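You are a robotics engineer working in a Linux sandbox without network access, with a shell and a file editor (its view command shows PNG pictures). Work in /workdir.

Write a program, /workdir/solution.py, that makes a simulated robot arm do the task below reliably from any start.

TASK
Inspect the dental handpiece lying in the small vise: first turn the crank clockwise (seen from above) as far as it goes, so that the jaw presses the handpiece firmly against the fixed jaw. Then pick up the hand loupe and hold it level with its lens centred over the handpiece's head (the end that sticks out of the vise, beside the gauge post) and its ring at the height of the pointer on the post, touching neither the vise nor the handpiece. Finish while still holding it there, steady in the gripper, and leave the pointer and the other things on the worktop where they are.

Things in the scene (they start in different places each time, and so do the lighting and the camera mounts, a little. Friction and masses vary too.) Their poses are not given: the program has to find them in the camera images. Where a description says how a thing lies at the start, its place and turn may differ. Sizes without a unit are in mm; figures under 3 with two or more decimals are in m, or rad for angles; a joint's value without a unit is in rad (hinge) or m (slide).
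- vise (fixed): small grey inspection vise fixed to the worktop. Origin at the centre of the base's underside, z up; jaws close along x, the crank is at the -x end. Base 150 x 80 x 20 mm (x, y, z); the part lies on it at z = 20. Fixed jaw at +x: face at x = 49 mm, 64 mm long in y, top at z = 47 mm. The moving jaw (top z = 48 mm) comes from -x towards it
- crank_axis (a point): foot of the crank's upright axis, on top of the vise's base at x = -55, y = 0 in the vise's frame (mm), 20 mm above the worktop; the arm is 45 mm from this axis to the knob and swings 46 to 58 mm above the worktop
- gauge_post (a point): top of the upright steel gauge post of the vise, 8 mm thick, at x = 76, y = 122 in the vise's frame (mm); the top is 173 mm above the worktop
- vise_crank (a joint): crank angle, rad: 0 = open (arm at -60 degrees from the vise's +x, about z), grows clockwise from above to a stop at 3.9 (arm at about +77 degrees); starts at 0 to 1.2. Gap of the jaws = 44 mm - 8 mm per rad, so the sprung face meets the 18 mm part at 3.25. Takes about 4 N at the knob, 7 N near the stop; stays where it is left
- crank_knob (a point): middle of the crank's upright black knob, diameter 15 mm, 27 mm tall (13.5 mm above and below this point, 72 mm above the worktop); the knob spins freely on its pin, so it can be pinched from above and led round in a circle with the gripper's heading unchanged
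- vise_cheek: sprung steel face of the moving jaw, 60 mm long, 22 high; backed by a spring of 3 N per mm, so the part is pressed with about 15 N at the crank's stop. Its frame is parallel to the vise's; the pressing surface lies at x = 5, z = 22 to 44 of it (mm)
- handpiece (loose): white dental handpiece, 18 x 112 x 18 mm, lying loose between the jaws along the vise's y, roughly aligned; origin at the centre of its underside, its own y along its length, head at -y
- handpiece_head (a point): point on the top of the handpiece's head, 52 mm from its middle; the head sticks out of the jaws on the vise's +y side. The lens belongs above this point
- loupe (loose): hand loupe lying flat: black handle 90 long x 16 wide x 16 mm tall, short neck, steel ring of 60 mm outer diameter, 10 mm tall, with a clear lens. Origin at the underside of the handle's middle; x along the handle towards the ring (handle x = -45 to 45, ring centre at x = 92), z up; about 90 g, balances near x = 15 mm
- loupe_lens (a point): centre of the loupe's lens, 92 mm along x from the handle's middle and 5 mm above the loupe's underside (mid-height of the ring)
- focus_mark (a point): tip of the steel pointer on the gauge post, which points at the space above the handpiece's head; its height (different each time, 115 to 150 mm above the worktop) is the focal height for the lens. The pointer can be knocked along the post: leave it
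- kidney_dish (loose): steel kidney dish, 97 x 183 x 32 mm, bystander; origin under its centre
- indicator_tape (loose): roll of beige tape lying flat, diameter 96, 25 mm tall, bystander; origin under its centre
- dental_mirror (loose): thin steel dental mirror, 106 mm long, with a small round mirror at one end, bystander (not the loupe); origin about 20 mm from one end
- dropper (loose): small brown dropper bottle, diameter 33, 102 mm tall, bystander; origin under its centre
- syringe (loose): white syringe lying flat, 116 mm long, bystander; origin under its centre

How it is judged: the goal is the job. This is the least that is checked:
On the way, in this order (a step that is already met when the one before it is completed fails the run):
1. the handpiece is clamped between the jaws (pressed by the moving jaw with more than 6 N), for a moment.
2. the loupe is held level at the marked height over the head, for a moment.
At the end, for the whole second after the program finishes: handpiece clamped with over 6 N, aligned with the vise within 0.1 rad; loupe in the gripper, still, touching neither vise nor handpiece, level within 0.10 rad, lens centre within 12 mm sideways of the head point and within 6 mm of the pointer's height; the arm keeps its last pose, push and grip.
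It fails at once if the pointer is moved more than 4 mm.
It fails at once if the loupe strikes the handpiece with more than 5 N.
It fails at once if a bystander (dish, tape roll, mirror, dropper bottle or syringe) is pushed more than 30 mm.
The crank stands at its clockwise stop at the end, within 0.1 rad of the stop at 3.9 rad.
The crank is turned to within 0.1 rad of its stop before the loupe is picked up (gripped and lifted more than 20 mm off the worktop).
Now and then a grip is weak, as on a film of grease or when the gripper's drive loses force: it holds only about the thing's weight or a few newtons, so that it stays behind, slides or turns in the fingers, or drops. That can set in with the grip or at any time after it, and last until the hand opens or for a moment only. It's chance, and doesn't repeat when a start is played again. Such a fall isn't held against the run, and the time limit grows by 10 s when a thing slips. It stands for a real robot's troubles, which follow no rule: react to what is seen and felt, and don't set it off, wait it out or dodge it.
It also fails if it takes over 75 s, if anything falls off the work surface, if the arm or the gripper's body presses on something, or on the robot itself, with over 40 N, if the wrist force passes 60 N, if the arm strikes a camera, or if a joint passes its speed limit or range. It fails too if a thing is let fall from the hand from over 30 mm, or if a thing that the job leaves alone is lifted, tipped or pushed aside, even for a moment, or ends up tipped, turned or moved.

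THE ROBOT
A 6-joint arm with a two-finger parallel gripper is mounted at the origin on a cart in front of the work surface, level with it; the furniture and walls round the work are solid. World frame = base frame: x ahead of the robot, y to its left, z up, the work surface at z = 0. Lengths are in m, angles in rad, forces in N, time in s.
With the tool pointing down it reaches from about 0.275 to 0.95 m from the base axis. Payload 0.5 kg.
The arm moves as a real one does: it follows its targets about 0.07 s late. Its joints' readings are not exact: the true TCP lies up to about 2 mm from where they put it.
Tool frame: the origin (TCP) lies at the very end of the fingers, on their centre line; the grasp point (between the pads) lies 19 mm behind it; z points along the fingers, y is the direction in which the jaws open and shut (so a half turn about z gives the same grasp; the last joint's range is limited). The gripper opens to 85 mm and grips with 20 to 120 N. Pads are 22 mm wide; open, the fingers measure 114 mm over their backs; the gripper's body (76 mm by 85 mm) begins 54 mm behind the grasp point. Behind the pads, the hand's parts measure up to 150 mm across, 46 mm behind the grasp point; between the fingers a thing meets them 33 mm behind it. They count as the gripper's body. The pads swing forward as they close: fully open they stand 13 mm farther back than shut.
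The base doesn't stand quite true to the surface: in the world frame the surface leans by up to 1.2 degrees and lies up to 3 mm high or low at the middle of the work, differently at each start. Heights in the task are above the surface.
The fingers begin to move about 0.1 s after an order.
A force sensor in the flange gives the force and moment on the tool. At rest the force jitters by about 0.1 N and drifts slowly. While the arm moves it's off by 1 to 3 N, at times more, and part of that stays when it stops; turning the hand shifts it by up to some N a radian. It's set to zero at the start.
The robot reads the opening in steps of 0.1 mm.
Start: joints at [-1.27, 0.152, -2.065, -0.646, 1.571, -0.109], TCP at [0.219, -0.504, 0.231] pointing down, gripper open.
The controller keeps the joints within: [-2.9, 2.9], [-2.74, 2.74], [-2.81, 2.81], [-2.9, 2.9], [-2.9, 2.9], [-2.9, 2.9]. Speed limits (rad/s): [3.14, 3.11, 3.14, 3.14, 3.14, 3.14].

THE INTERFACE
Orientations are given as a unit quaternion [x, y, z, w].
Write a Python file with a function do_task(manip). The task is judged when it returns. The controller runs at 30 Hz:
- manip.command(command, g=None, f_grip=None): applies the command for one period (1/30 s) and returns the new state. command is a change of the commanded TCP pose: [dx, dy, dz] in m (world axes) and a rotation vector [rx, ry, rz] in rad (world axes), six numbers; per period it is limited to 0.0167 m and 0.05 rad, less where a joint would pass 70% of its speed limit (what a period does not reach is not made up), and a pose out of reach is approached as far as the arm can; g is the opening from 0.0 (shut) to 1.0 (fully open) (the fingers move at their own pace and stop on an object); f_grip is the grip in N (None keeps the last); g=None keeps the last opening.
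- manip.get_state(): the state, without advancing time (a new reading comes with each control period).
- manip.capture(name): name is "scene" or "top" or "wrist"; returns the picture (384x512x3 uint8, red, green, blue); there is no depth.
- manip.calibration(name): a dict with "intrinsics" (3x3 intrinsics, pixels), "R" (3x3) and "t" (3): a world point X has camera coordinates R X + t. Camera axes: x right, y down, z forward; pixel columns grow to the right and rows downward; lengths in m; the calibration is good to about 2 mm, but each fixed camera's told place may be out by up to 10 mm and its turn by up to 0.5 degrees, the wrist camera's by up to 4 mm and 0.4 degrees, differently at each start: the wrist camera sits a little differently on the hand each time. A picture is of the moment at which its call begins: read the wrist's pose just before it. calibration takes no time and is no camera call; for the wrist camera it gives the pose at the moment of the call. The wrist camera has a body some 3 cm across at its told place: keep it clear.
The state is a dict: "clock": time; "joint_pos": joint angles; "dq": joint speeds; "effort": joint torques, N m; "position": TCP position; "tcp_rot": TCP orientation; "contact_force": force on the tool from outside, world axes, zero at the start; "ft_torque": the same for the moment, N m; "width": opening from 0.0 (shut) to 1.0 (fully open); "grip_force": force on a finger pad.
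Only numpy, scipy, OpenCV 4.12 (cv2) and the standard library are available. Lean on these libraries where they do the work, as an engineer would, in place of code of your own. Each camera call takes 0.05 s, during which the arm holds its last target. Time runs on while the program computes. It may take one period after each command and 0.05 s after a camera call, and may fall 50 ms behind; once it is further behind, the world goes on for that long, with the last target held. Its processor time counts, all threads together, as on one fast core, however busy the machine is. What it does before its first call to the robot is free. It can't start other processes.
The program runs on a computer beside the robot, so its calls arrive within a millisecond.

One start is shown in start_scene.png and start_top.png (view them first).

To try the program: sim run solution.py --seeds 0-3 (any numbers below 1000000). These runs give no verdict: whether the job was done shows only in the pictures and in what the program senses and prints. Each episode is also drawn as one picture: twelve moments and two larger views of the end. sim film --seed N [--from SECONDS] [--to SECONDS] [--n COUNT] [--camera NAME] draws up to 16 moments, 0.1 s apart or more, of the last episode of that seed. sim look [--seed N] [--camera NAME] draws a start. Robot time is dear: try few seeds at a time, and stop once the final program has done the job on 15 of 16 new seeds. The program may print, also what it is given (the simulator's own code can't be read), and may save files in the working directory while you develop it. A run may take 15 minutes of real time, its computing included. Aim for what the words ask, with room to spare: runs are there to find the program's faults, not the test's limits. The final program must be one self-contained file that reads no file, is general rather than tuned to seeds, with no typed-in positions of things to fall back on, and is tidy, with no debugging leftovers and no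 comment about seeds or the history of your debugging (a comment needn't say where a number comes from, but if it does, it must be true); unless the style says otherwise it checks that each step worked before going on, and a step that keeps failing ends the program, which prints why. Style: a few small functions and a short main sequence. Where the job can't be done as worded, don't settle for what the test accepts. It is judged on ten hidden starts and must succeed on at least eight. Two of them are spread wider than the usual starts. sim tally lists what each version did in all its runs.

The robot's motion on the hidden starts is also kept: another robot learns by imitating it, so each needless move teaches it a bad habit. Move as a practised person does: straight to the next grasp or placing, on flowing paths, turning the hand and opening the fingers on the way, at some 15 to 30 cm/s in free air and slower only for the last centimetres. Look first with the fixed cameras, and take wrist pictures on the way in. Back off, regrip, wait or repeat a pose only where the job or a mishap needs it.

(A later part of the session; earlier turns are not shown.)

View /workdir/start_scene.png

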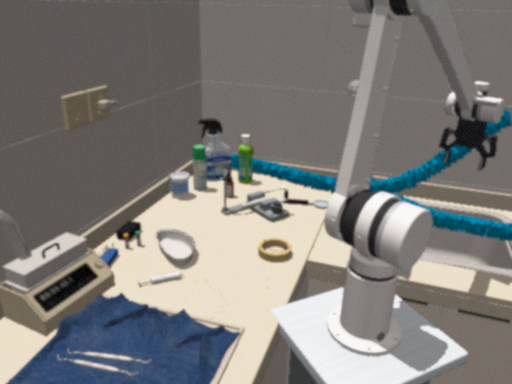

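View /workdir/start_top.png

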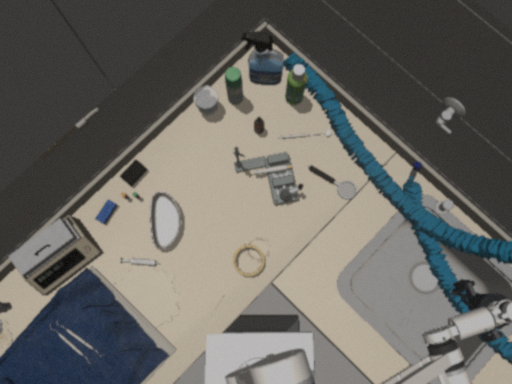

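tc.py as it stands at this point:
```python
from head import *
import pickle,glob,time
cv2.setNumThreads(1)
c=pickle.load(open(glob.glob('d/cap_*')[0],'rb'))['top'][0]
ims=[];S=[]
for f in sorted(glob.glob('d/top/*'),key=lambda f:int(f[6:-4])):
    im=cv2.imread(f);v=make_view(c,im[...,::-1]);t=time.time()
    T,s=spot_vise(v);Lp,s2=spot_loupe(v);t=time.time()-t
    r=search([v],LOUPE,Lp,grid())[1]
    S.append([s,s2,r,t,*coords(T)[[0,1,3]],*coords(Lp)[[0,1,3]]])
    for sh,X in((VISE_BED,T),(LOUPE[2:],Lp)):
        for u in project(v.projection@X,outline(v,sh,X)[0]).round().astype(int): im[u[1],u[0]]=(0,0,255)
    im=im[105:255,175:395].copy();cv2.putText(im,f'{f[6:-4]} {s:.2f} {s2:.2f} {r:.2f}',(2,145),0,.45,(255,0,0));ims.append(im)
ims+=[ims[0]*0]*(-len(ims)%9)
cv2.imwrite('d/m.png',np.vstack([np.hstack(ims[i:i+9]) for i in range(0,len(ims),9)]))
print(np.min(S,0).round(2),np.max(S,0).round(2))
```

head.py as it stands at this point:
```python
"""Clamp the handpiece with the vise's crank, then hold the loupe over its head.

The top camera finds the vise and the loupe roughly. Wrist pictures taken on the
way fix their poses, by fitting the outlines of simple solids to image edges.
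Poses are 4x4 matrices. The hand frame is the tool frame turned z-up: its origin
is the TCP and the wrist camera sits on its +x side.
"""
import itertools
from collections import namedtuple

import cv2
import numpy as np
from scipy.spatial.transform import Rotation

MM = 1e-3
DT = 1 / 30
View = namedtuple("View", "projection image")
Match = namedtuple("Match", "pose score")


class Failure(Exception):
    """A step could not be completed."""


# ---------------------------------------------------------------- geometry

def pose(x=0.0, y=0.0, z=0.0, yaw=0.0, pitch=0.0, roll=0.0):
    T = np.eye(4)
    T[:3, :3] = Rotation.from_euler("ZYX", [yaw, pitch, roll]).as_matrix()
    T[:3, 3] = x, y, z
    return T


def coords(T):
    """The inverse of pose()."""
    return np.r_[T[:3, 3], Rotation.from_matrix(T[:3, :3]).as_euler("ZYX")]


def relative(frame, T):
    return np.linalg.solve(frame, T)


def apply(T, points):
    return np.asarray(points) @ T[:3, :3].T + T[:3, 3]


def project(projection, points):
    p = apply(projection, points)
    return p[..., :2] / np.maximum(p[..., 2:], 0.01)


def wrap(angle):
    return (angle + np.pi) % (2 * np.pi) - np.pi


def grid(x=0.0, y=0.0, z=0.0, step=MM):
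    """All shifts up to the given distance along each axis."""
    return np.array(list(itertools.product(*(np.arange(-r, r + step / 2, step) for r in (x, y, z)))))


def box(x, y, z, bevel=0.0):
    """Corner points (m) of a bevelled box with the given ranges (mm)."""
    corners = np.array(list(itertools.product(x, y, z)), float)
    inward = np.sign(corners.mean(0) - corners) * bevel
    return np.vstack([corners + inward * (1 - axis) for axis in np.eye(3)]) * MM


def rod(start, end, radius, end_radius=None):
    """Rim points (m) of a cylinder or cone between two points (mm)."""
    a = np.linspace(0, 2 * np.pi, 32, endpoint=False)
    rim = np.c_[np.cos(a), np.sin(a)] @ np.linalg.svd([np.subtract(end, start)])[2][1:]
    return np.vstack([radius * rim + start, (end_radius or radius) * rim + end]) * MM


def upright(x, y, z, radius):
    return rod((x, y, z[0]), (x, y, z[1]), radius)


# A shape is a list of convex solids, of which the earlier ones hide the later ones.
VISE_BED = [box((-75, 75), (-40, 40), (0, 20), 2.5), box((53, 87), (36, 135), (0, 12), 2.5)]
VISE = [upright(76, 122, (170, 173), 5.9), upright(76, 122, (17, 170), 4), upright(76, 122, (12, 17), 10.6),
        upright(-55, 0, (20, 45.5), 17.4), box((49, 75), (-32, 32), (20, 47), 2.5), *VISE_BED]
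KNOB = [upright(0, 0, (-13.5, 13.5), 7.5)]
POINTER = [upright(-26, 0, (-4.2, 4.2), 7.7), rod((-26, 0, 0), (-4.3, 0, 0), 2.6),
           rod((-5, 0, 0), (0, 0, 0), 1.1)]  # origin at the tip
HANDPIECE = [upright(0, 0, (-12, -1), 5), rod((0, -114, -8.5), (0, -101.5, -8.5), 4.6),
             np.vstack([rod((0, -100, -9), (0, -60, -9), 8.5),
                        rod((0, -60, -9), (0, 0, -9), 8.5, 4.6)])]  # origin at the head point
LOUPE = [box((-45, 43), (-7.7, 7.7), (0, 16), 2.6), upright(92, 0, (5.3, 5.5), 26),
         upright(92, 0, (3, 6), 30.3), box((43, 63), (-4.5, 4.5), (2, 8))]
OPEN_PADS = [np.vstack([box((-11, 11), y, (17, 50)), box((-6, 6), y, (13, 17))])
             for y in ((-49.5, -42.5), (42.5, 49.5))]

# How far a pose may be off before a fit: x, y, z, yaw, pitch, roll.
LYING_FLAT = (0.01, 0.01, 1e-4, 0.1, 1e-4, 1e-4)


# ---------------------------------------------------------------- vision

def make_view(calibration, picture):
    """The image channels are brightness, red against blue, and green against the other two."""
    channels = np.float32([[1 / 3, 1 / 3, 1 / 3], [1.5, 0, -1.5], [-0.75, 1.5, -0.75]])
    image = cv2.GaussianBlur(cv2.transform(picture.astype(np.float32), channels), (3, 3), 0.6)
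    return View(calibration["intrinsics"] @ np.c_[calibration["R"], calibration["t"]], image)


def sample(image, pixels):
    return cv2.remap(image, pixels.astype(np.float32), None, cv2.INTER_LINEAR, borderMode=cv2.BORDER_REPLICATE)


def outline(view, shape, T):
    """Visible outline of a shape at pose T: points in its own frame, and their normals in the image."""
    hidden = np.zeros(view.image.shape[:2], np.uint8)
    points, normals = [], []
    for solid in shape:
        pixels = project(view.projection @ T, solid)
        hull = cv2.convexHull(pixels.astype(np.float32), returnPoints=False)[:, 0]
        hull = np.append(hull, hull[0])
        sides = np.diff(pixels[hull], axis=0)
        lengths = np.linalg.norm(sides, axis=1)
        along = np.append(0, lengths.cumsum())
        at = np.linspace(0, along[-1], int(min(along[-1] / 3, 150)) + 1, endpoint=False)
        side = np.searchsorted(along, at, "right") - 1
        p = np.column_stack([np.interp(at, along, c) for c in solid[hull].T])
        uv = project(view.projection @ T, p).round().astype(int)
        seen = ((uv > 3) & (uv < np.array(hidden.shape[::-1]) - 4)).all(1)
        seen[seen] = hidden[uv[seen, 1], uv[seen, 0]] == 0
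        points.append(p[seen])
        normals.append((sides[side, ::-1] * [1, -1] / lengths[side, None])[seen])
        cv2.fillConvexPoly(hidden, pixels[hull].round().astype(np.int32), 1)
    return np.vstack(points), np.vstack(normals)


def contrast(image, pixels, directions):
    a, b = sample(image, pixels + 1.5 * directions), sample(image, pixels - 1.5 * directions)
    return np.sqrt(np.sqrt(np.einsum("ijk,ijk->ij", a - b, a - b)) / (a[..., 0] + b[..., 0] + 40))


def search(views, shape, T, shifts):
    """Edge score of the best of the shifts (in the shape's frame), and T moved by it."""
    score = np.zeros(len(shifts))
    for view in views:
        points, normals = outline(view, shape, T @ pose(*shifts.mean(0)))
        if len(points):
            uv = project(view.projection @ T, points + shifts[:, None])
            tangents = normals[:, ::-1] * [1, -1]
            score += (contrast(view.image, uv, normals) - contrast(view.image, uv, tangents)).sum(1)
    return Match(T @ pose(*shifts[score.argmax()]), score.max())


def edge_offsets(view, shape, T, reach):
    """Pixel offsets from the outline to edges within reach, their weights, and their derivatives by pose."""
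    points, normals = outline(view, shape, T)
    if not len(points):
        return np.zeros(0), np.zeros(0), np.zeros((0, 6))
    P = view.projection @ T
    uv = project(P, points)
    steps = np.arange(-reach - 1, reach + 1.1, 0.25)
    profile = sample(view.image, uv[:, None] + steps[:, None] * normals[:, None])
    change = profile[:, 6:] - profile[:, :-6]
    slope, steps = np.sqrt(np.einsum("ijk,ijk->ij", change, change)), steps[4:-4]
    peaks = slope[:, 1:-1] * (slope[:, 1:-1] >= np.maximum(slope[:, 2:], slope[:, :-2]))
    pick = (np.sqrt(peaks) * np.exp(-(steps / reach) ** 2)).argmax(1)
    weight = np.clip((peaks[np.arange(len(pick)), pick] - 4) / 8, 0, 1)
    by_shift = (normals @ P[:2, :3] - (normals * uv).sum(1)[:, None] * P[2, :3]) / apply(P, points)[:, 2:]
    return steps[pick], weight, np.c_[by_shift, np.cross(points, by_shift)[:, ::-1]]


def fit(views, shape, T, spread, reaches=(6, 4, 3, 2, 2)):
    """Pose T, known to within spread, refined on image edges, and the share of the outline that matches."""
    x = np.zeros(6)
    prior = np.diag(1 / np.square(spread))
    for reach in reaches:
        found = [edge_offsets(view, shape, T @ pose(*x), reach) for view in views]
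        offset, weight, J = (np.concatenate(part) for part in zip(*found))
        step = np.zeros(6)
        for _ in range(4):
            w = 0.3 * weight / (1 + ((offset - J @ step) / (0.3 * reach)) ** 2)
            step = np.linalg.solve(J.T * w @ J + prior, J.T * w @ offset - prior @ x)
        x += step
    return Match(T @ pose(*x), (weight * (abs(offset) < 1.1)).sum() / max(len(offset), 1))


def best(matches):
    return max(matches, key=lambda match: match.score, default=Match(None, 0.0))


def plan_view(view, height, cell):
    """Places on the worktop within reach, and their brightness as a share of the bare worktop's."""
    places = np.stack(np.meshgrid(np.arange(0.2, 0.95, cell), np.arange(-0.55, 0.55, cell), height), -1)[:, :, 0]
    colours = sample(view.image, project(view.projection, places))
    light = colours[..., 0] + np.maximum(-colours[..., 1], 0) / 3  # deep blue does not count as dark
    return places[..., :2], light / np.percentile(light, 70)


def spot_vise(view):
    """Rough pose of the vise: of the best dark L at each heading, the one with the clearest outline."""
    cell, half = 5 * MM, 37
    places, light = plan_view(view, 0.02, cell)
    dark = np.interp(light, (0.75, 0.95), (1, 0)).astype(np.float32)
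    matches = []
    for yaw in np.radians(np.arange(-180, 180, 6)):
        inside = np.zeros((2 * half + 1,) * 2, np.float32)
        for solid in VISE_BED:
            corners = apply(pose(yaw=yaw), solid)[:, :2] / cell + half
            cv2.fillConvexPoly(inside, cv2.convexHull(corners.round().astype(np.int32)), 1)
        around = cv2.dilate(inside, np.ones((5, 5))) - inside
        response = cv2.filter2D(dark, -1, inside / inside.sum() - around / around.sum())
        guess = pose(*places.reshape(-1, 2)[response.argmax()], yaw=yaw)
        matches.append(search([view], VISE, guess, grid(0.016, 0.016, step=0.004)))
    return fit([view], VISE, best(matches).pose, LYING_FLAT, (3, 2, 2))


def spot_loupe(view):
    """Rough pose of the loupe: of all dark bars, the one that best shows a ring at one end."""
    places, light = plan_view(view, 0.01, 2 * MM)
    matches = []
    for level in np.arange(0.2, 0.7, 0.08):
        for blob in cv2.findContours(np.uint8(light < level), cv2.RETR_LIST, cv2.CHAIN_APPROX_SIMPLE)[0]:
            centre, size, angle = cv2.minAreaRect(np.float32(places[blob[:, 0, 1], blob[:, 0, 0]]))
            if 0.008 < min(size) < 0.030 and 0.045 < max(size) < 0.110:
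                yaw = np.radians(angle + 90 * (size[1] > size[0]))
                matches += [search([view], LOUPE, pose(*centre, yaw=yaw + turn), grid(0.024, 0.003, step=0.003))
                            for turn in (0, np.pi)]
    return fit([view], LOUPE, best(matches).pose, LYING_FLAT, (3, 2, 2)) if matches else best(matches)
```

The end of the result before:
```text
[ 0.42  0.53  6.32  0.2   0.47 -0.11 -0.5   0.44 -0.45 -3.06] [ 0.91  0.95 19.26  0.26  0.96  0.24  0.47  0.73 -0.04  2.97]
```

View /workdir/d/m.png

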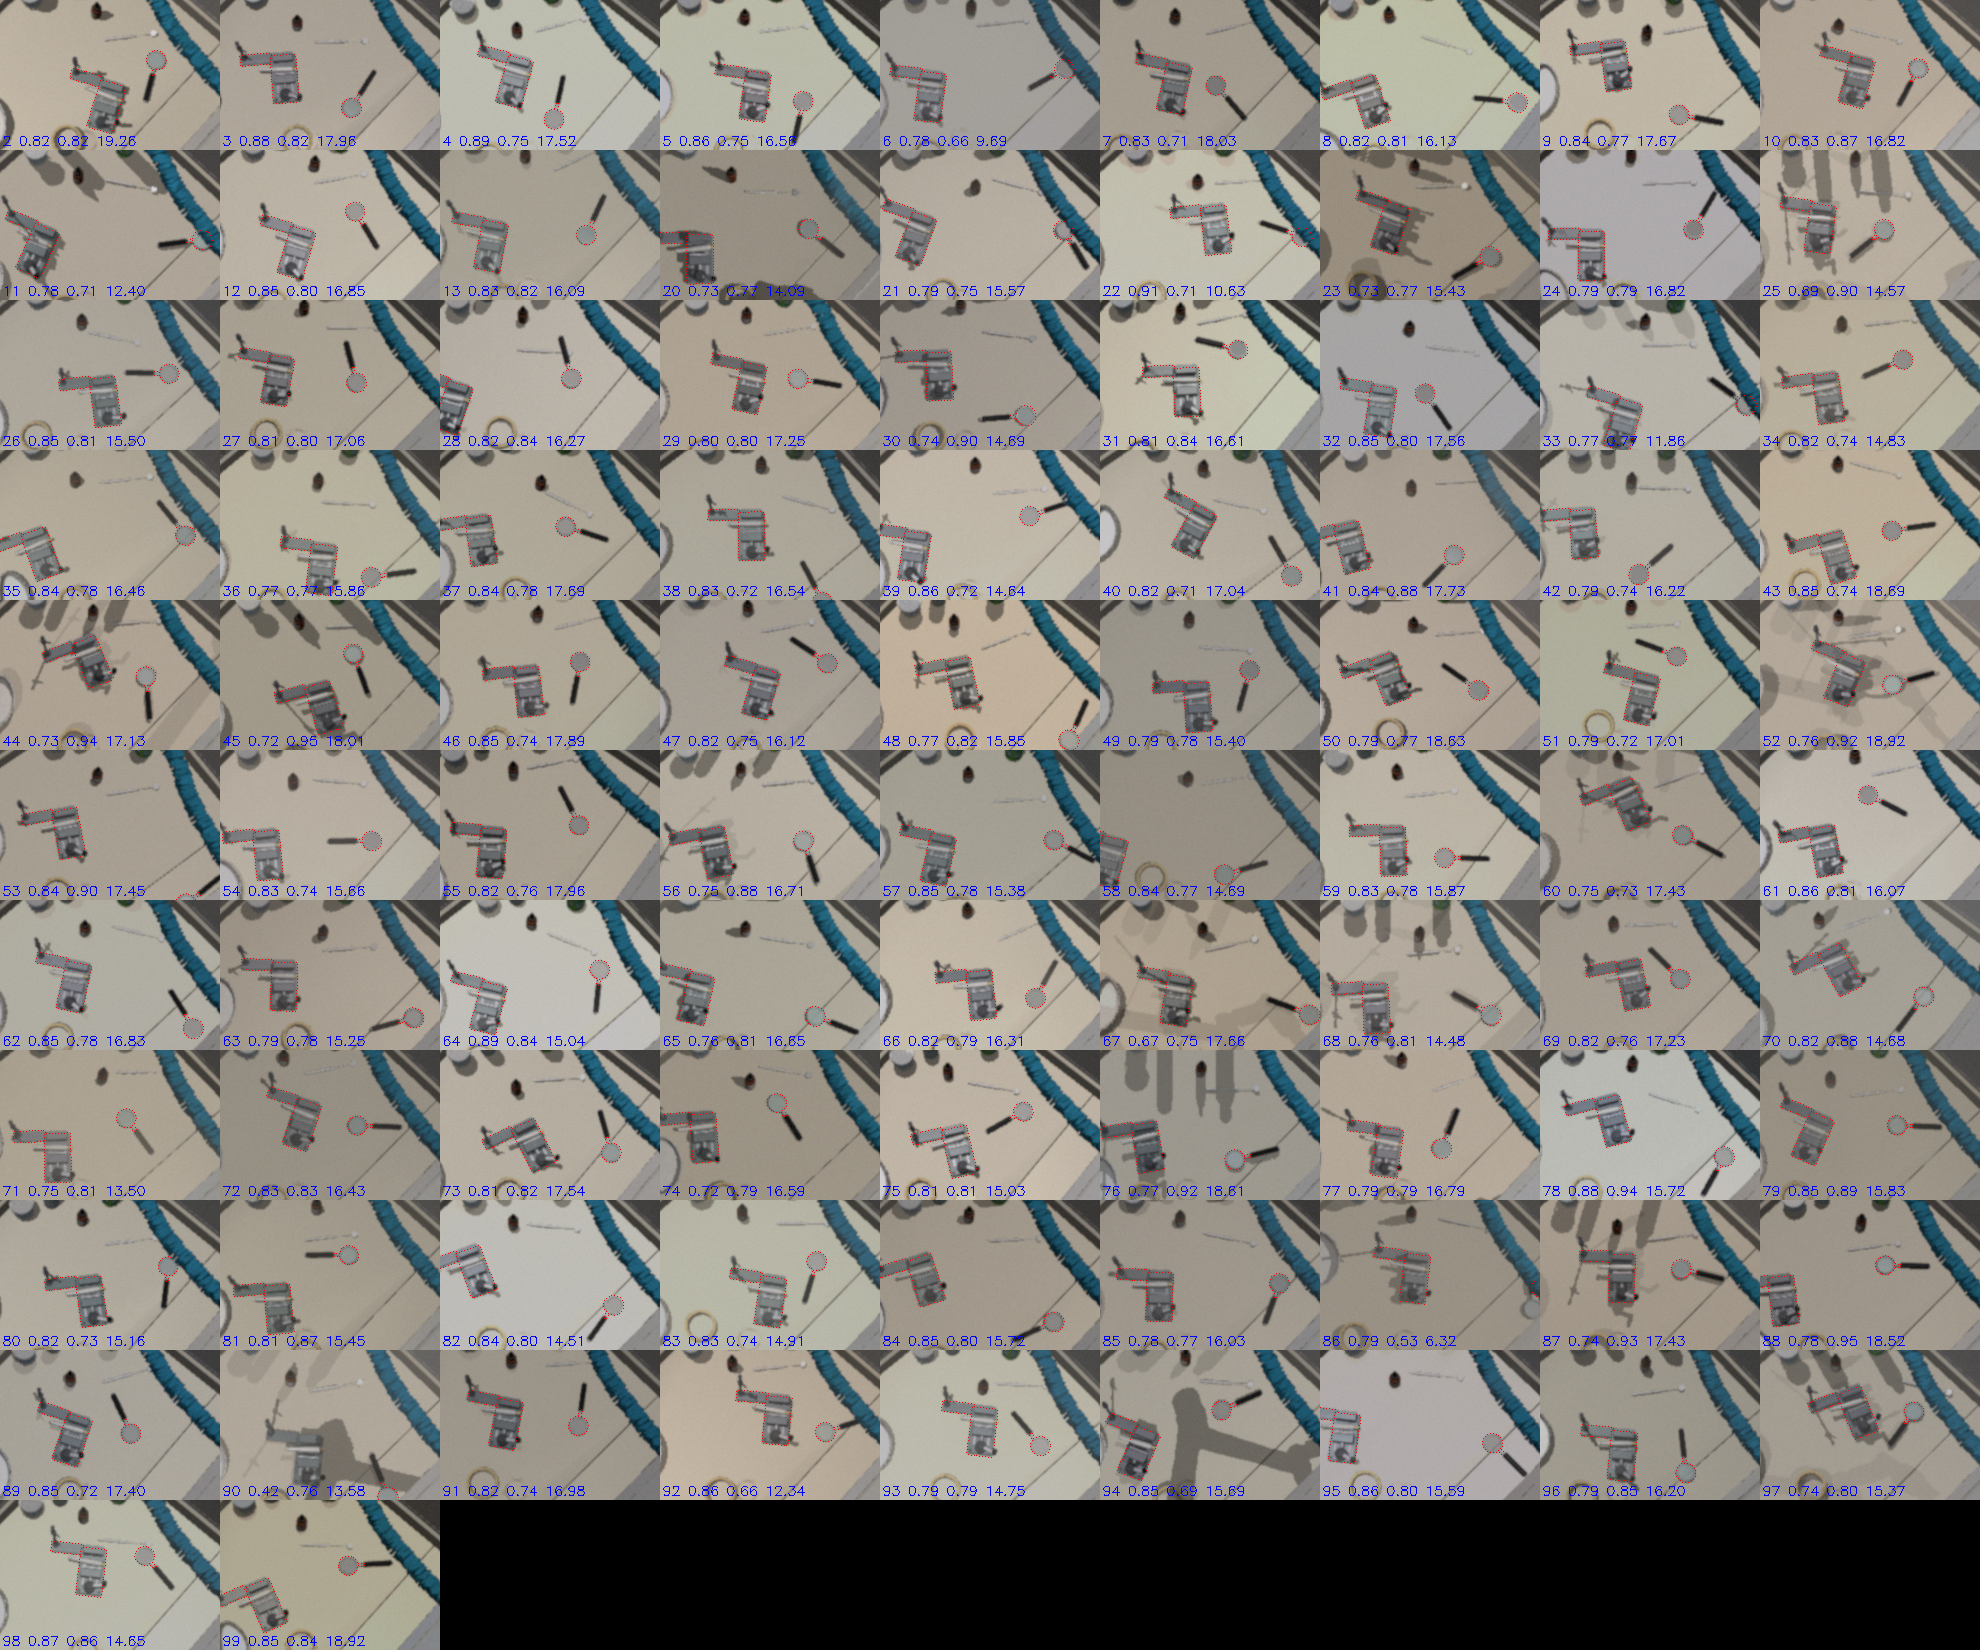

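```bash
cd /workdir; cp head.py head_blob.py; python - <<'E'
s=open('head.py').read()
s=s[:s.index('def best')]+'''def edge_directions(image, faint):
    """Gradient directions as double-angle vectors, which fade out for slopes below faint."""
    gy, gx = np.gradient(image)
    return np.dstack([gx * gx - gy * gy, 2 * gx * gy]) / (gx * gx + gy * gy + faint ** 2)[..., None]


def spot(view, shape, footprint):
    """Rough pose of a shape lying anywhere on the worktop within reach, found by its footprint solids."""
    cell, half = 4 * MM, 43
    x, y = np.meshgrid(np.arange(0.1, 1.0, cell), np.arange(-0.65, 0.65, cell))
    plan = sample(view.image, project(view.projection, np.dstack([x, y, np.full_like(x, 0.012)])))
    edges = edge_directions(np.log(plan[..., 0] + 20), 0.03)
    matches = []
    for yaw in np.radians(np.arange(-180, 180, 5)):
        mask = np.zeros((2 * half + 1,) * 2, np.float32)
        for solid in footprint:
            corners = apply(pose(yaw=yaw), solid)[:, :2] / cell + half
            cv2.fillConvexPoly(mask, cv2.convexHull(corners.round().astype(np.int32)), 1)
        template = edge_directions(cv2.GaussianBlur(mask, (3, 3), 0.7), 0.1)
        i, j = np.add(cv2.minMaxLoc(cv2.matchTemplate(edges, template, cv2.TM_CCORR))[3], half)
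        matches.append(search([view], shape, pose(x[j, i], y[j, i], 0, yaw), grid(cell, cell, step=cell / 2)))
    return fit([view], shape, max(matches, key=lambda match: match.score).pose, LYING_FLAT, (3, 2, 2))
'''
open('head.py','w').write(s)
t=open('tc.py').read()
t=t.replace("spot_vise(v)","spot(v,VISE,VISE_BED)").replace("spot_loupe(v)","spot(v,LOUPE,LOUPE)").replace("175:395","190:425")
open('tc.py','w').write(t)
E
python tc.py
```

View /workdir/d/m.png

```text
[ 0.68  0.37  8.03  0.56  0.47 -0.09 -0.5   0.44 -0.36 -3.05] [ 0.92  0.97 19.4   0.65  0.69  0.24  0.47  0.73 -0.04  2.97]
```

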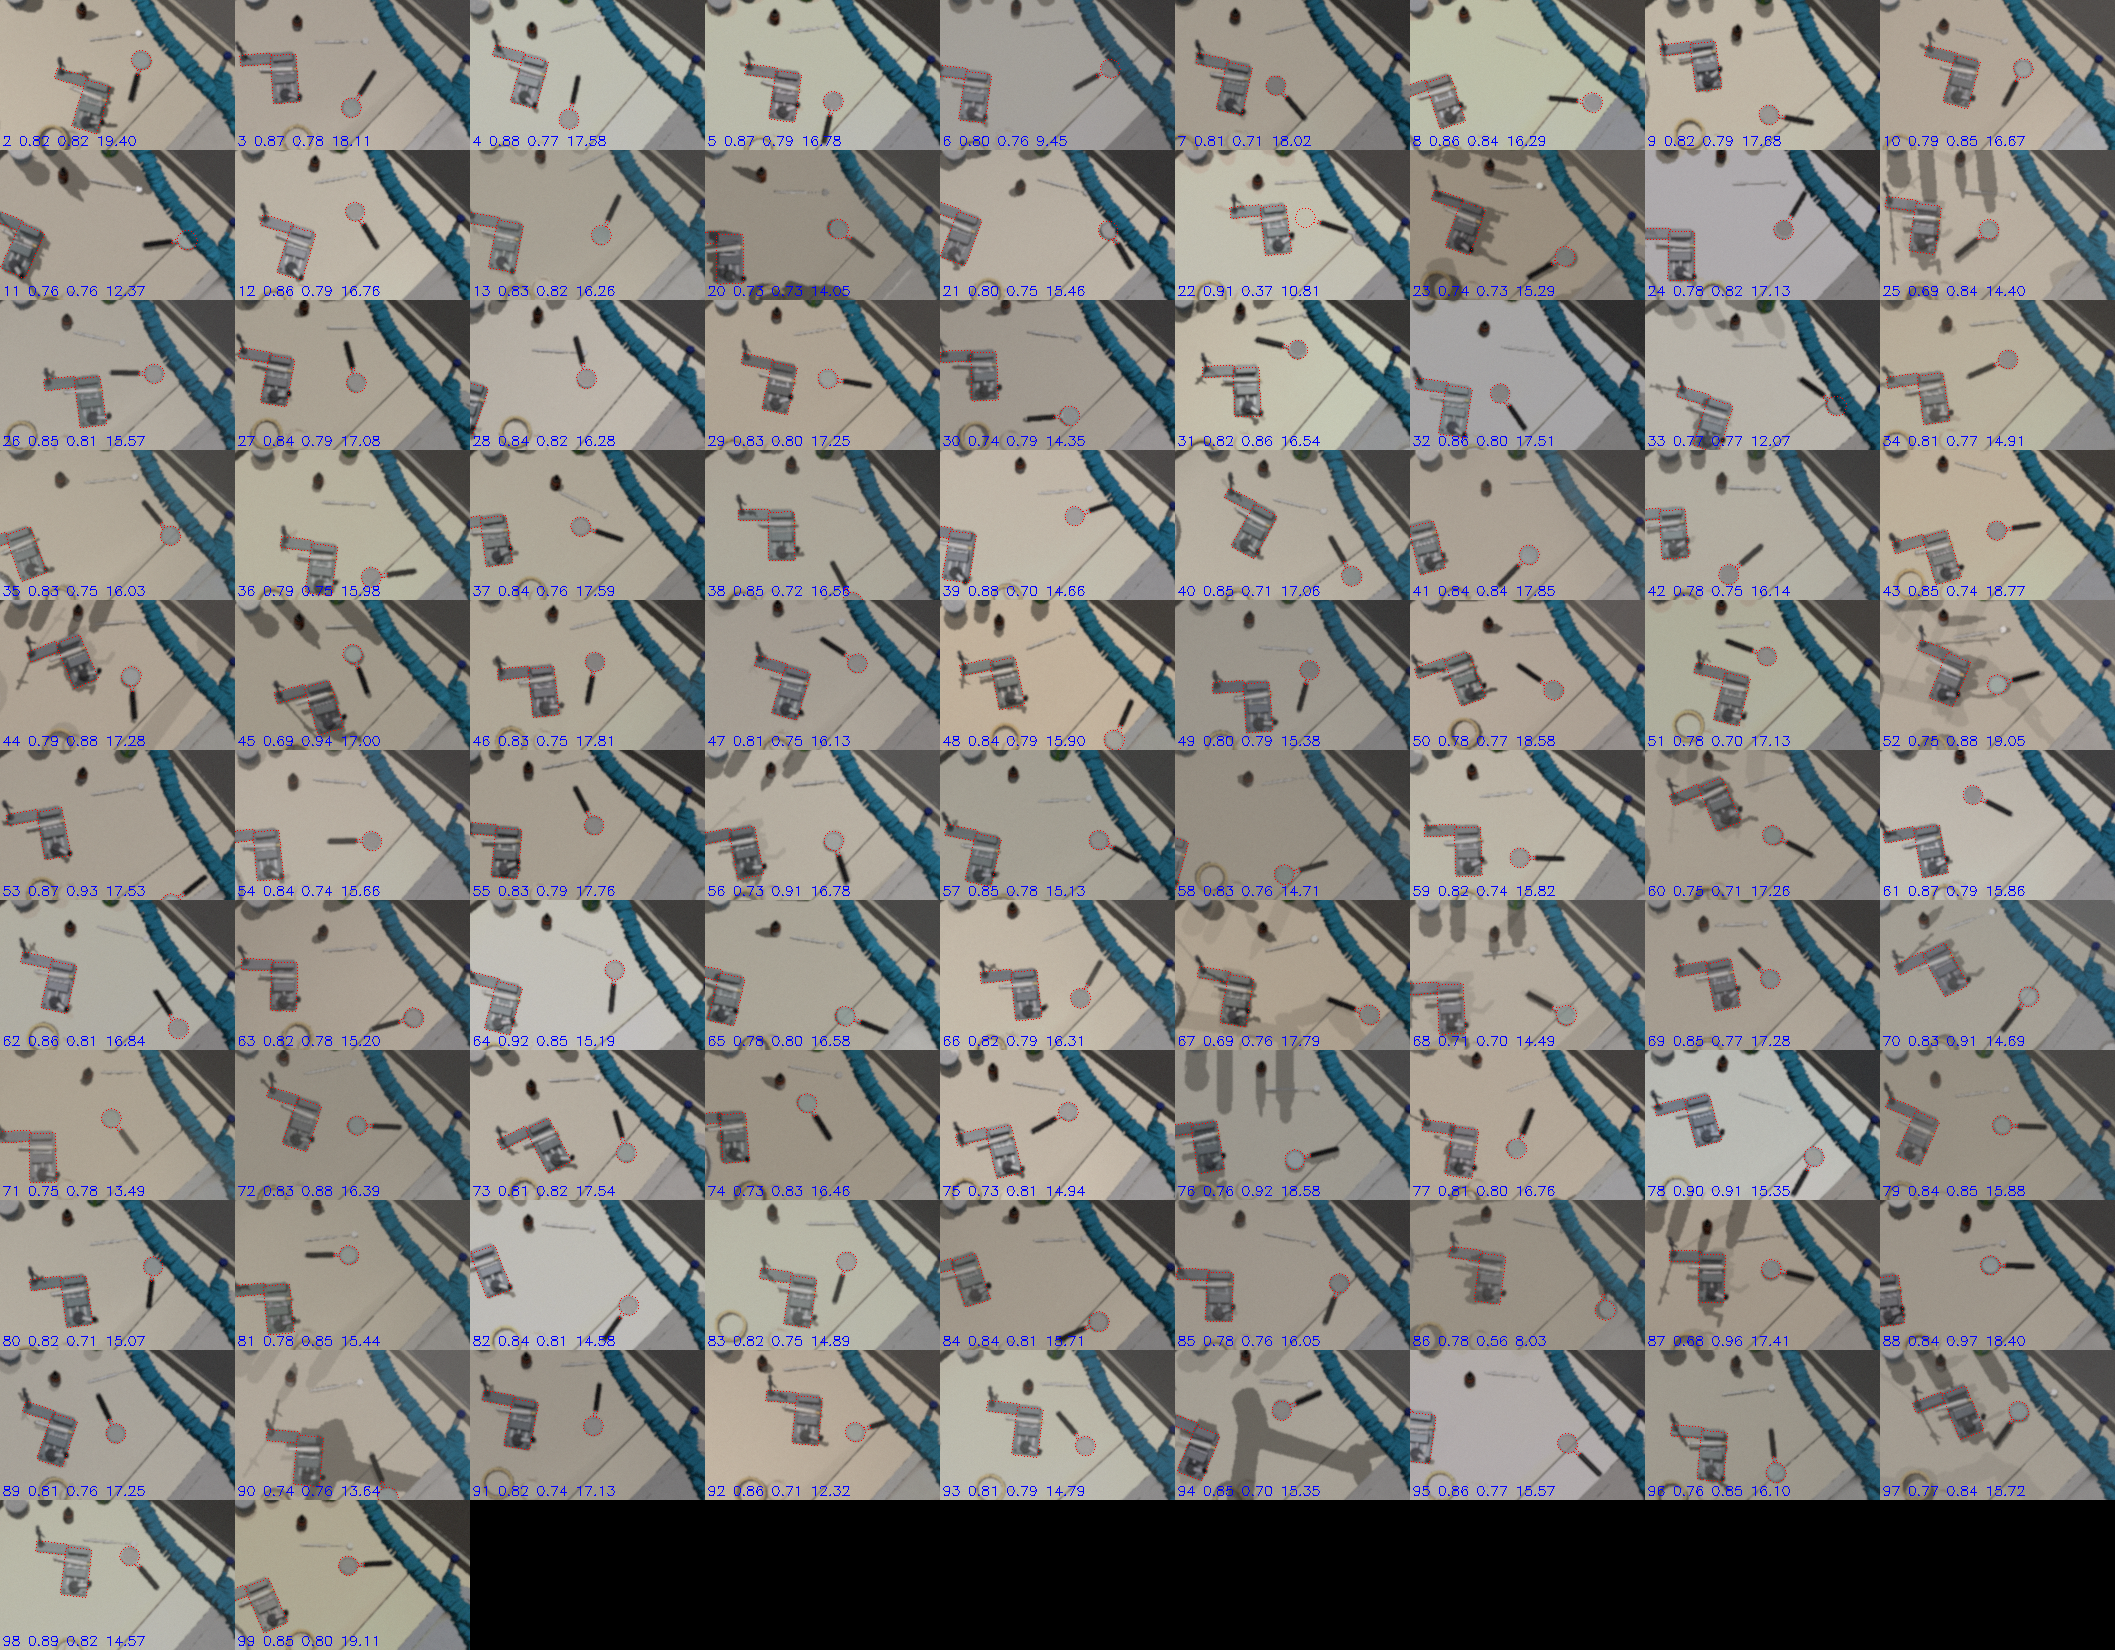

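```bash
cd /workdir; python - <<'E'
s=open('head.py').read()
s=s.replace('''    return fit([view], shape, max(matches, key=lambda match: match.score).pose, LYING_FLAT, (3, 2, 2))
''','''    ends = [fit([view], shape, best(matches).pose @ pose(yaw=turn), LYING_FLAT) for turn in (0, np.pi)]
    return max(ends, key=lambda end: end.score * search([view], shape, end.pose, grid()).score)
''').replace('def edge_directions','''def best(matches):
    return max(matches, key=lambda match: match.score)


def edge_directions''')
s=s.replace('''LYING_FLAT = (0.01, 0.01, 1e-4, 0.1, 1e-4, 1e-4)
''','''LYING_FLAT = (0.01, 0.01, 1e-4, 0.1, 1e-4, 1e-4)
ROUGH = (0.01, 0.01, 0.004, 0.1, 0.01, 0.01)
KNOWN = (0.001, 0.001, 0.001, 0.005, 0.005, 0.005)
SLIDING = (3e-4, 3e-4, 0.003, 0.02, 0.001, 0.001)
GRIPPED = (0.003, 0.001, 0.002, 0.03, 0.03, 0.005)

# In the vise's frame.
CRANK_AXIS, CRANK_RADIUS, CRANK_STOP = np.array([-0.055, 0, 0.072]), 0.045, 3.9
CLAMPED_HEAD = pose(0.040, 0.074, 0.038)  # middle of the stretch searched for the head point
MID_POINTER = pose(0.076, 0.122, 0.1325, np.radians(-125)) @ pose(0.026)
CARRY_HEIGHT = 0.18
# Ranges of the loupe's heading in which the wrist camera sees the gauge post beside the ring,
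# each with the distance short of the head from which it sees it best.
VIEWPOINTS = (((-0.8, -0.45), 0.015), ((1.9, 2.35), 0.045))

# In the loupe's frame.
LENS = pose(0.092, 0, 0.005)
LOUPE_GRASP = pose(0.015, 0, 0.003)

OPEN = 0.55
TRIES = 4
''')
open('head.py','w').write(s)
E
cat > tail.py <<'E'


def require(match, name, share=0.45):
    if match.score < share:
        raise Failure(f"cannot see the {name}")
    return match.pose


def knob_at(angle):
    """The knob's middle in the vise's frame at a crank angle."""
    bearing = -np.pi / 3 - angle
    return CRANK_AXIS + CRANK_RADIUS * np.array([np.cos(bearing), np.sin(bearing), 0])


def crank_angle(vise, knob):
    x, y, _ = relative(vise, knob)[:3, 3] - CRANK_AXIS
    return CRANK_STOP / 2 + wrap(-np.pi / 3 - np.arctan2(y, x) - CRANK_STOP / 2)


def see_knob(view, vise):
    circle = np.array([knob_at(angle) for angle in np.arange(-0.2, CRANK_STOP + 0.2, 0.02)])
    guess = best(search([view], KNOB, vise, arc) for arc in np.array_split(circle, 10))
    return require(fit([view], KNOB, guess.pose, KNOWN, (2, 2)), "crank's knob")


def see_part(view, shape, guess, shifts, spread, name):
    return require(fit([view], shape, search([view], shape, guess, shifts).pose, spread), name)


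# ---------------------------------------------------------------- motion

class Arm:
    """Smooth hand motion, the gripper and the cameras."""

    WEIGHTS = np.array([1, 1, 1, 0.2, 0.2, 0.2])  # a radian of turn is paced like 0.2 m of travel

    def __init__(self, manip):
        self.manip = manip
        self.state = manip.get_state()
        self.target, self.velocity = coords(self.hand()), np.zeros(6)
        self.opening, self.grip = 1.0, None
        self.mount_error = np.eye(4)

    def hand(self):
        T = pose(*self.state["position"])
        T[:3, :3] = Rotation.from_quat(self.state["tcp_rot"]).as_matrix() * [1, -1, -1]
        return T

    def force(self):
        return np.array(self.state["contact_force"])

    def gap(self):
        return 0.085 * self.state["width"]

    def empty(self):
        return self.gap() < 0.010

    def look(self, camera="wrist"):
        self.state = self.manip.get_state()
        view = make_view(self.manip.calibration(camera), self.manip.capture(camera))
        if camera != "wrist":
            return view
        return View(view.projection @ self.hand() @ self.mount_error @ np.linalg.inv(self.hand()), view.image)

    def calibrate_wrist(self):
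        """Correct the wrist camera's told place by where it sees the open pads."""
        pads = see_part(self.look(), OPEN_PADS, self.hand(), grid(0.004, 0.004, 0.004), KNOWN, "fingers")
        self.mount_error = pose(*relative(self.hand(), pads)[:3, 3])

    def step(self, change=np.zeros(6)):
        turn = pose(*self.target + change)[:3, :3] @ pose(*self.target)[:3, :3].T
        self.target = self.target + change
        command = np.r_[change[:3], Rotation.from_matrix(turn).as_rotvec()]
        self.state = self.manip.command(command, self.opening, self.grip)

    def wait(self, seconds):
        for _ in range(round(seconds / DT)):
            self.step()

    def glide(self, T, within=0.0002, speed=0.28, until=lambda: False):
        """Head for pose T. Returns within that distance of it, still moving, so that moves blend."""
        def size(v):
            return max(np.linalg.norm(v[:3]), np.linalg.norm(v[3:]), 1e-9)

        goal = coords(T)
        goal[3] = reachable_heading(T)
        while size(way := (goal - self.target) * self.WEIGHTS) > within and not until():
            pace = min(speed, np.sqrt(1.2 * size(way)), 12 * size(way) + 0.003)
            change = way / size(way) * pace - self.velocity
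            self.velocity += change * min(1, 1.0 * DT / size(change))
            self.step(self.velocity * DT / self.WEIGHTS)

    def lower(self, T):
        """Come down onto pose T from above, stopping short on contact."""
        self.glide(above(T, 0.03), within=0.015)
        free = self.force()[2]
        self.glide(T, speed=0.12, until=lambda: self.force()[2] - free > 8)
        self.velocity[:] = 0
        if self.force()[2] - free > 8:
            self.glide(above(self.hand(), 0.003))

    def close(self, grip):
        """Close the fingers until they rest; tells whether they hold something."""
        self.opening, self.grip = 0.0, grip
        self.wait(0.2)
        for _ in range(40):
            before = self.gap()
            self.step()
            if before - self.gap() < 0.15 * MM:
                break
        return not self.empty()

    def open(self):
        self.opening = OPEN
        self.velocity[:] = 0
        self.wait(0.23)


def above(T, height):
    return pose(z=height) @ T


def reachable_heading(T):
    """The heading of pose T, or the nearest that the last joint's range allows there."""
    x, y, _, yaw, _, _ = coords(T)
    arm_bearing = np.arctan2(y, x) - np.arcsin(0.06 / np.hypot(x, y))
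    return arm_bearing + np.clip(wrap(yaw - arm_bearing), -2.84, 2.84)


# ---------------------------------------------------------------- the job

def lead_knob(arm, vise, free):
    """Lead the gripped knob clockwise, giving way to side forces, until the stop is felt or it slips out."""
    angle, rate = crank_angle(vise, pose(*arm.target)), 0.0
    while angle < CRANK_STOP + 0.25 and not arm.empty():
        outward = vise[:3, :3] @ (knob_at(crank_angle(vise, arm.hand())) - CRANK_AXIS) / CRANK_RADIUS
        forward = np.cross(outward, vise[:3, 2])
        force = arm.force() - free
        if -force @ forward > (14 if angle > CRANK_STOP - 0.1 else 25):
            break
        side = force - forward * (force @ forward)
        give = 0.04 * MM * (side - np.clip(side, -2, 2))
        rate = min(rate + 8 * DT, np.clip(4 * (CRANK_STOP - angle), 0.35, 2.4))
        advance = vise[:3, :3] @ (knob_at(angle + rate * DT) - knob_at(angle))
        angle += rate * DT
        arm.step(np.r_[advance + give, 0, 0, 0])


def clamp_handpiece(arm, vise):
    """Turn the crank to its stop. Returns the measured poses of the vise and of the handpiece's head."""
    arm.opening = OPEN
    arm.glide(above(vise @ pose(*knob_at(0.6)), 0.08), within=0.03)
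    view = arm.look()
    vise = see_part(view, VISE, vise, grid(0.028, 0.028, step=0.0028), ROUGH, "vise")
    knob = see_knob(view, vise)
    for _ in range(TRIES):
        arm.lower(above(pose(*coords(knob)[:4]), -0.005))
        arm.wait(DT)
        free = arm.force()
        if arm.close(40):
            lead_knob(arm, vise, free)
        arm.open()
        arm.glide(above(arm.hand(), 0.08), within=0.025)
        view = arm.look()
        vise = require(fit([view], VISE, vise, KNOWN), "vise")
        knob = see_knob(view, vise)
        if crank_angle(vise, knob) > CRANK_STOP - 0.06:
            return vise, see_part(view, HANDPIECE, vise @ CLAMPED_HEAD, grid(y=0.02), KNOWN, "handpiece in the jaws")
        print("The crank is short of its stop: gripping the knob again.")
    raise Failure("the crank does not reach its stop")


def see_held(arm, view, held):
    """The loupe's pose in the hand, or None if it has slipped from where it was held."""
    match = fit([view], LOUPE, arm.hand() @ held, GRIPPED)
    now = relative(arm.hand(), match.pose)
    moved = np.linalg.norm(((now - held) @ LENS)[:3, 3])
    return None if arm.empty() or match.score < 0.45 or moved > 0.006 else now


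def pick_loupe(arm, loupe):
    """Grip the loupe at its balance point and lift it. Returns where it lay and its pose in the hand."""
    arm.glide(above(loupe @ LOUPE_GRASP, 0.10), within=0.025)
    loupe = see_part(arm.look(), LOUPE, loupe, grid(0.028, 0.028, step=0.002), ROUGH, "loupe")
    arm.lower(pose(*coords(loupe @ LOUPE_GRASP)[:4]))
    arm.close(60)
    arm.glide(above(pose(*arm.target), 0.13), within=0.07)
    return loupe, see_held(arm, arm.look(), np.linalg.inv(LOUPE_GRASP))


def lens_goal(head, pointer, heading):
    """Level lens pose over the head at the pointer's height, with the ring kept clear of the pointer's tip."""
    x, y, z = relative(head, pointer)[:3, 3]
    back = min(0, 1 - 0.0335 / np.hypot(x, y))
    return head @ pose(back * x, back * y, z, heading)


def present_loupe(arm, held, vise, head):
    """Carry the lens to the focal point and check it there; False if the loupe slips."""
    now = arm.target[3] - coords(vise)[3]
    heading, short = min(((np.clip(now, *span), short) for span, short in VIEWPOINTS), key=lambda v: abs(v[0] - now))
    away = (vise @ MID_POINTER)[:3, 0]
    viewpoint = pose(*short * away) @ head @ pose(z=CARRY_HEIGHT - CLAMPED_HEAD[2, 3], yaw=heading)
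    arm.glide(viewpoint @ np.linalg.inv(held @ LENS), within=0.008, until=arm.empty)
    view = arm.look()
    if (held := see_held(arm, view, held)) is None:
        return False
    seen = fit([view], VISE, vise, KNOWN).pose
    pointer = see_part(view, POINTER, seen @ MID_POINTER, grid(z=0.022), SLIDING, "pointer")
    goal = lens_goal(seen @ relative(vise, head), pointer, heading)
    arm.glide(pose(*0.01 * away) @ goal @ np.linalg.inv(held @ LENS), within=0.008, until=arm.empty)
    command = goal @ np.linalg.inv(held @ LENS)
    for _ in range(TRIES):
        arm.glide(command, speed=0.08, until=arm.empty)
        arm.wait(0.25)
        before, held = held, see_held(arm, arm.look(), held)
        if held is None:
            return False
        error = (goal - arm.hand() @ held @ LENS)[:3, 3]
        if np.linalg.norm(error) < 0.002 and np.linalg.norm(((held - before) @ LENS)[:3, 3]) < 0.001:
            return True
        command = pose(*error) @ command
    return False


def do_task(manip):
    arm = Arm(manip)
    try:
        arm.calibrate_wrist()
        top = arm.look("top")
        vise = require(spot(top, VISE, VISE_BED), "vise")
        loupe = require(spot(top, LOUPE, LOUPE), "loupe")
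        vise, head = clamp_handpiece(arm, vise)
        loupe, held = pick_loupe(arm, loupe)
        print(held is not None and present_loupe(arm, held, vise, head))
    except Failure as failure:
        print(f"Stopped: {failure}.")
E
cat > devwrap.py <<'E'


# ---- development logging
import pickle, time, traceback
np.set_printoptions(suppress=True, precision=1, linewidth=170)
_do=do_task; _fit=fit; _LOG=dict(steps=[],shots=[],fits=[])
class _M:
    def __init__(s,m): s.m=m
    def get_state(s): return s.m.get_state()
    def calibration(s,n): s.c=s.m.calibration(n); return s.c
    def capture(s,n):
        st=s.m.get_state(); im=s.m.capture(n); _LOG['shots'].append((n,st,s.c,im)); return im
    def command(s,c,g=None,f=None):
        if '_inject' in globals(): c,g,f=_inject(s.m.get_state(),c,g,f)
        st=s.m.command(c,g,f); _LOG['steps'].append((c,g,f,st)); return st
def fit(views,shape,T,*a,**k):
    m=_fit(views,shape,T,*a,**k)
    name=[n for n in('VISE','KNOB','POINTER','HANDPIECE','LOUPE','OPEN_PADS') if globals()[n] is shape][0]
    v=views if isinstance(views,View) else views[-1]
    _LOG['fits'].append((len(_LOG['shots'])-1,name,v.projection,m.pose,m.score,T)); return m
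def do_task(m):
    try: _do(_M(m))
    except Exception: print(traceback.format_exc())
    vise=np.eye(4)
    for i,n,P,T,sc,T0 in _LOG['fits']:
        cam,st=_LOG['shots'][i][:2]; H=pose(*st['position']);H[:3,:3]=Rotation.from_quat(st['tcp_rot']).as_matrix()*[1,-1,-1];ex=''
        if cam=='top' and sc<.55: continue
        if n=='VISE': vise=T
        elif n=='OPEN_PADS': T=relative(H,T)
        elif n=='LOUPE':
            if st['width']<.3: ex='lens in vise %s'%(coords(relative(vise,T@LENS))*([1e3]*3+[57.3]*3)); T=relative(H,T@LENS)
        else:
            if n=='KNOB': ex='angle %.3f'%crank_angle(vise,T)
            T=relative(vise,T)
        print('%5.1f'%st['clock'],cam,n,coords(T)*([1e3]*3+[57.3]*3),'%.2f'%sc,ex)
    pickle.dump(_LOG,open('d/run_%d.pkl'%(int(_LOG['shots'][1][2]['t'][0]*1e7)),'wb')); print('log',int(_LOG['shots'][1][2]['t'][0]*1e7))
E
cat > ov.py <<'E'
import sys,pickle
from solution import *
import solution
rows=[]
for a in sys.argv[1:]:
    G=pickle.load(open(f'd/run_{a}.pkl','rb'));ims=[]
    for i,(n,st,c,im) in enumerate(G['shots']):
        if i<2: continue
        f=1.25;o=cv2.resize((255*(im[...,::-1]/255)**.8).astype('uint8'),None,fx=f,fy=f,interpolation=cv2.INTER_CUBIC)
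        for j,name,P,T,sc,_ in G['fits']:
            if j==i:
                for u in project(P@T,outline(View(P,im),getattr(solution,name),T)[0]): x,y=((u+.5)*f-.5).round().astype(int);o[y,x]=(0,0,255)
        cv2.putText(o,'%s %.1f'%(a,st['clock']),(5,470),0,.6,(0,255,255));rows.append(o)
rows+=[rows[0]*0]*(-len(rows)%3)
cv2.imwrite('d/m.png',np.vstack([np.hstack(rows[i:i+3]) for i in range(0,len(rows),3)]))
E
cat > tr.py <<'E'
import sys,pickle,numpy as np
np.set_printoptions(suppress=True,precision=1,linewidth=170,floatmode='fixed')
G=pickle.load(open(f'd/run_{sys.argv[1]}.pkl','rb'));p=G['shots'][0][1]['position'].copy()
for k,(c,g,f,s) in enumerate(G['steps']):
    p+=c[:3]
    if float(sys.argv[2])<=s['clock']<=float(sys.argv[3]) and k%int(sys.argv[4])==0: print('%.2f'%s['clock'],s['position']*1e3,(p-s['position'])*1e3,s['contact_force'],g,'w%.1f gf%.1f'%(s['width']*85,s['grip_force']))
E
cat head.py tail.py > solution.py; cat solution.py devwrap.py > dev.py; sim run dev.py --seeds 0
```

```text
seed 0: ran (14.35 s, 0.75 s of it while the program computed)
  peaks (forces smoothed over 0.04 s; joint_speed as a share of its limit): {'wrist_N': 19.45, 'joint_speed': 0.31}
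  printed:
    True
      0.0 wrist OPEN_PADS [-2.3 -2.3  3.1  0.1 -0.   0. ] 0.67 
      0.1 top VISE [563.6  48.2   0.  -22.8   0.    0. ] 0.80 
      0.1 top LOUPE [ 602.1 -197.5    0.  -119.3   -0.     0. ] 0.72 
      3.0 wrist VISE [560.5  51.6   2.3 -22.5  -0.   -0. ] 0.77 
      3.0 wrist KNOB [-62.8 -44.5  71.9   0.   -0.   -0. ] 0.68 angle 0.697
      7.4 wrist VISE [558.8  51.6   1.6 -22.6   0.4   0.2] 0.84 
      7.4 wrist KNOB [-42.1  42.4  71.9   0.    0.    0. ] 0.58 angle 3.959
      7.4 wrist HANDPIECE [39.6 74.6 37.8  0.1  0.   0. ] 0.81 
      8.8 wrist LOUPE [ 600.3 -195.8   -2.4 -118.5    0.2    0.1] 0.91 
     10.5 wrist LOUPE [76.7  1.   1.8  0.6  0.3  0. ] 0.70 lens in vise [ 123.  -304.1   50.5  -95.4   -0.     0.1]
     12.1 wrist LOUPE [76.5  1.2  2.   0.8  0.6  0.1] 0.69 lens in vise [ 32.3  47.5 177.  -47.2   0.2  -0.1]
     12.1 wrist VISE [560.   51.9  -0.1 -22.5   0.2   0.5] 0.70 
     12.1 wrist POINTER [  61.1  100.7  148.  -124.9    0.     0. ] 0.63 
     13.0 wrist LOUPE [76.6  1.3  1.9  0.8  0.9  0.1] 0.72 lens in vise [ 40.1  73.8 148.1 -45.7   0.2  -0. ]
    log 288049
seed 0 drawn, picture: /workdir/pics/film_3_0.png
1 run
```

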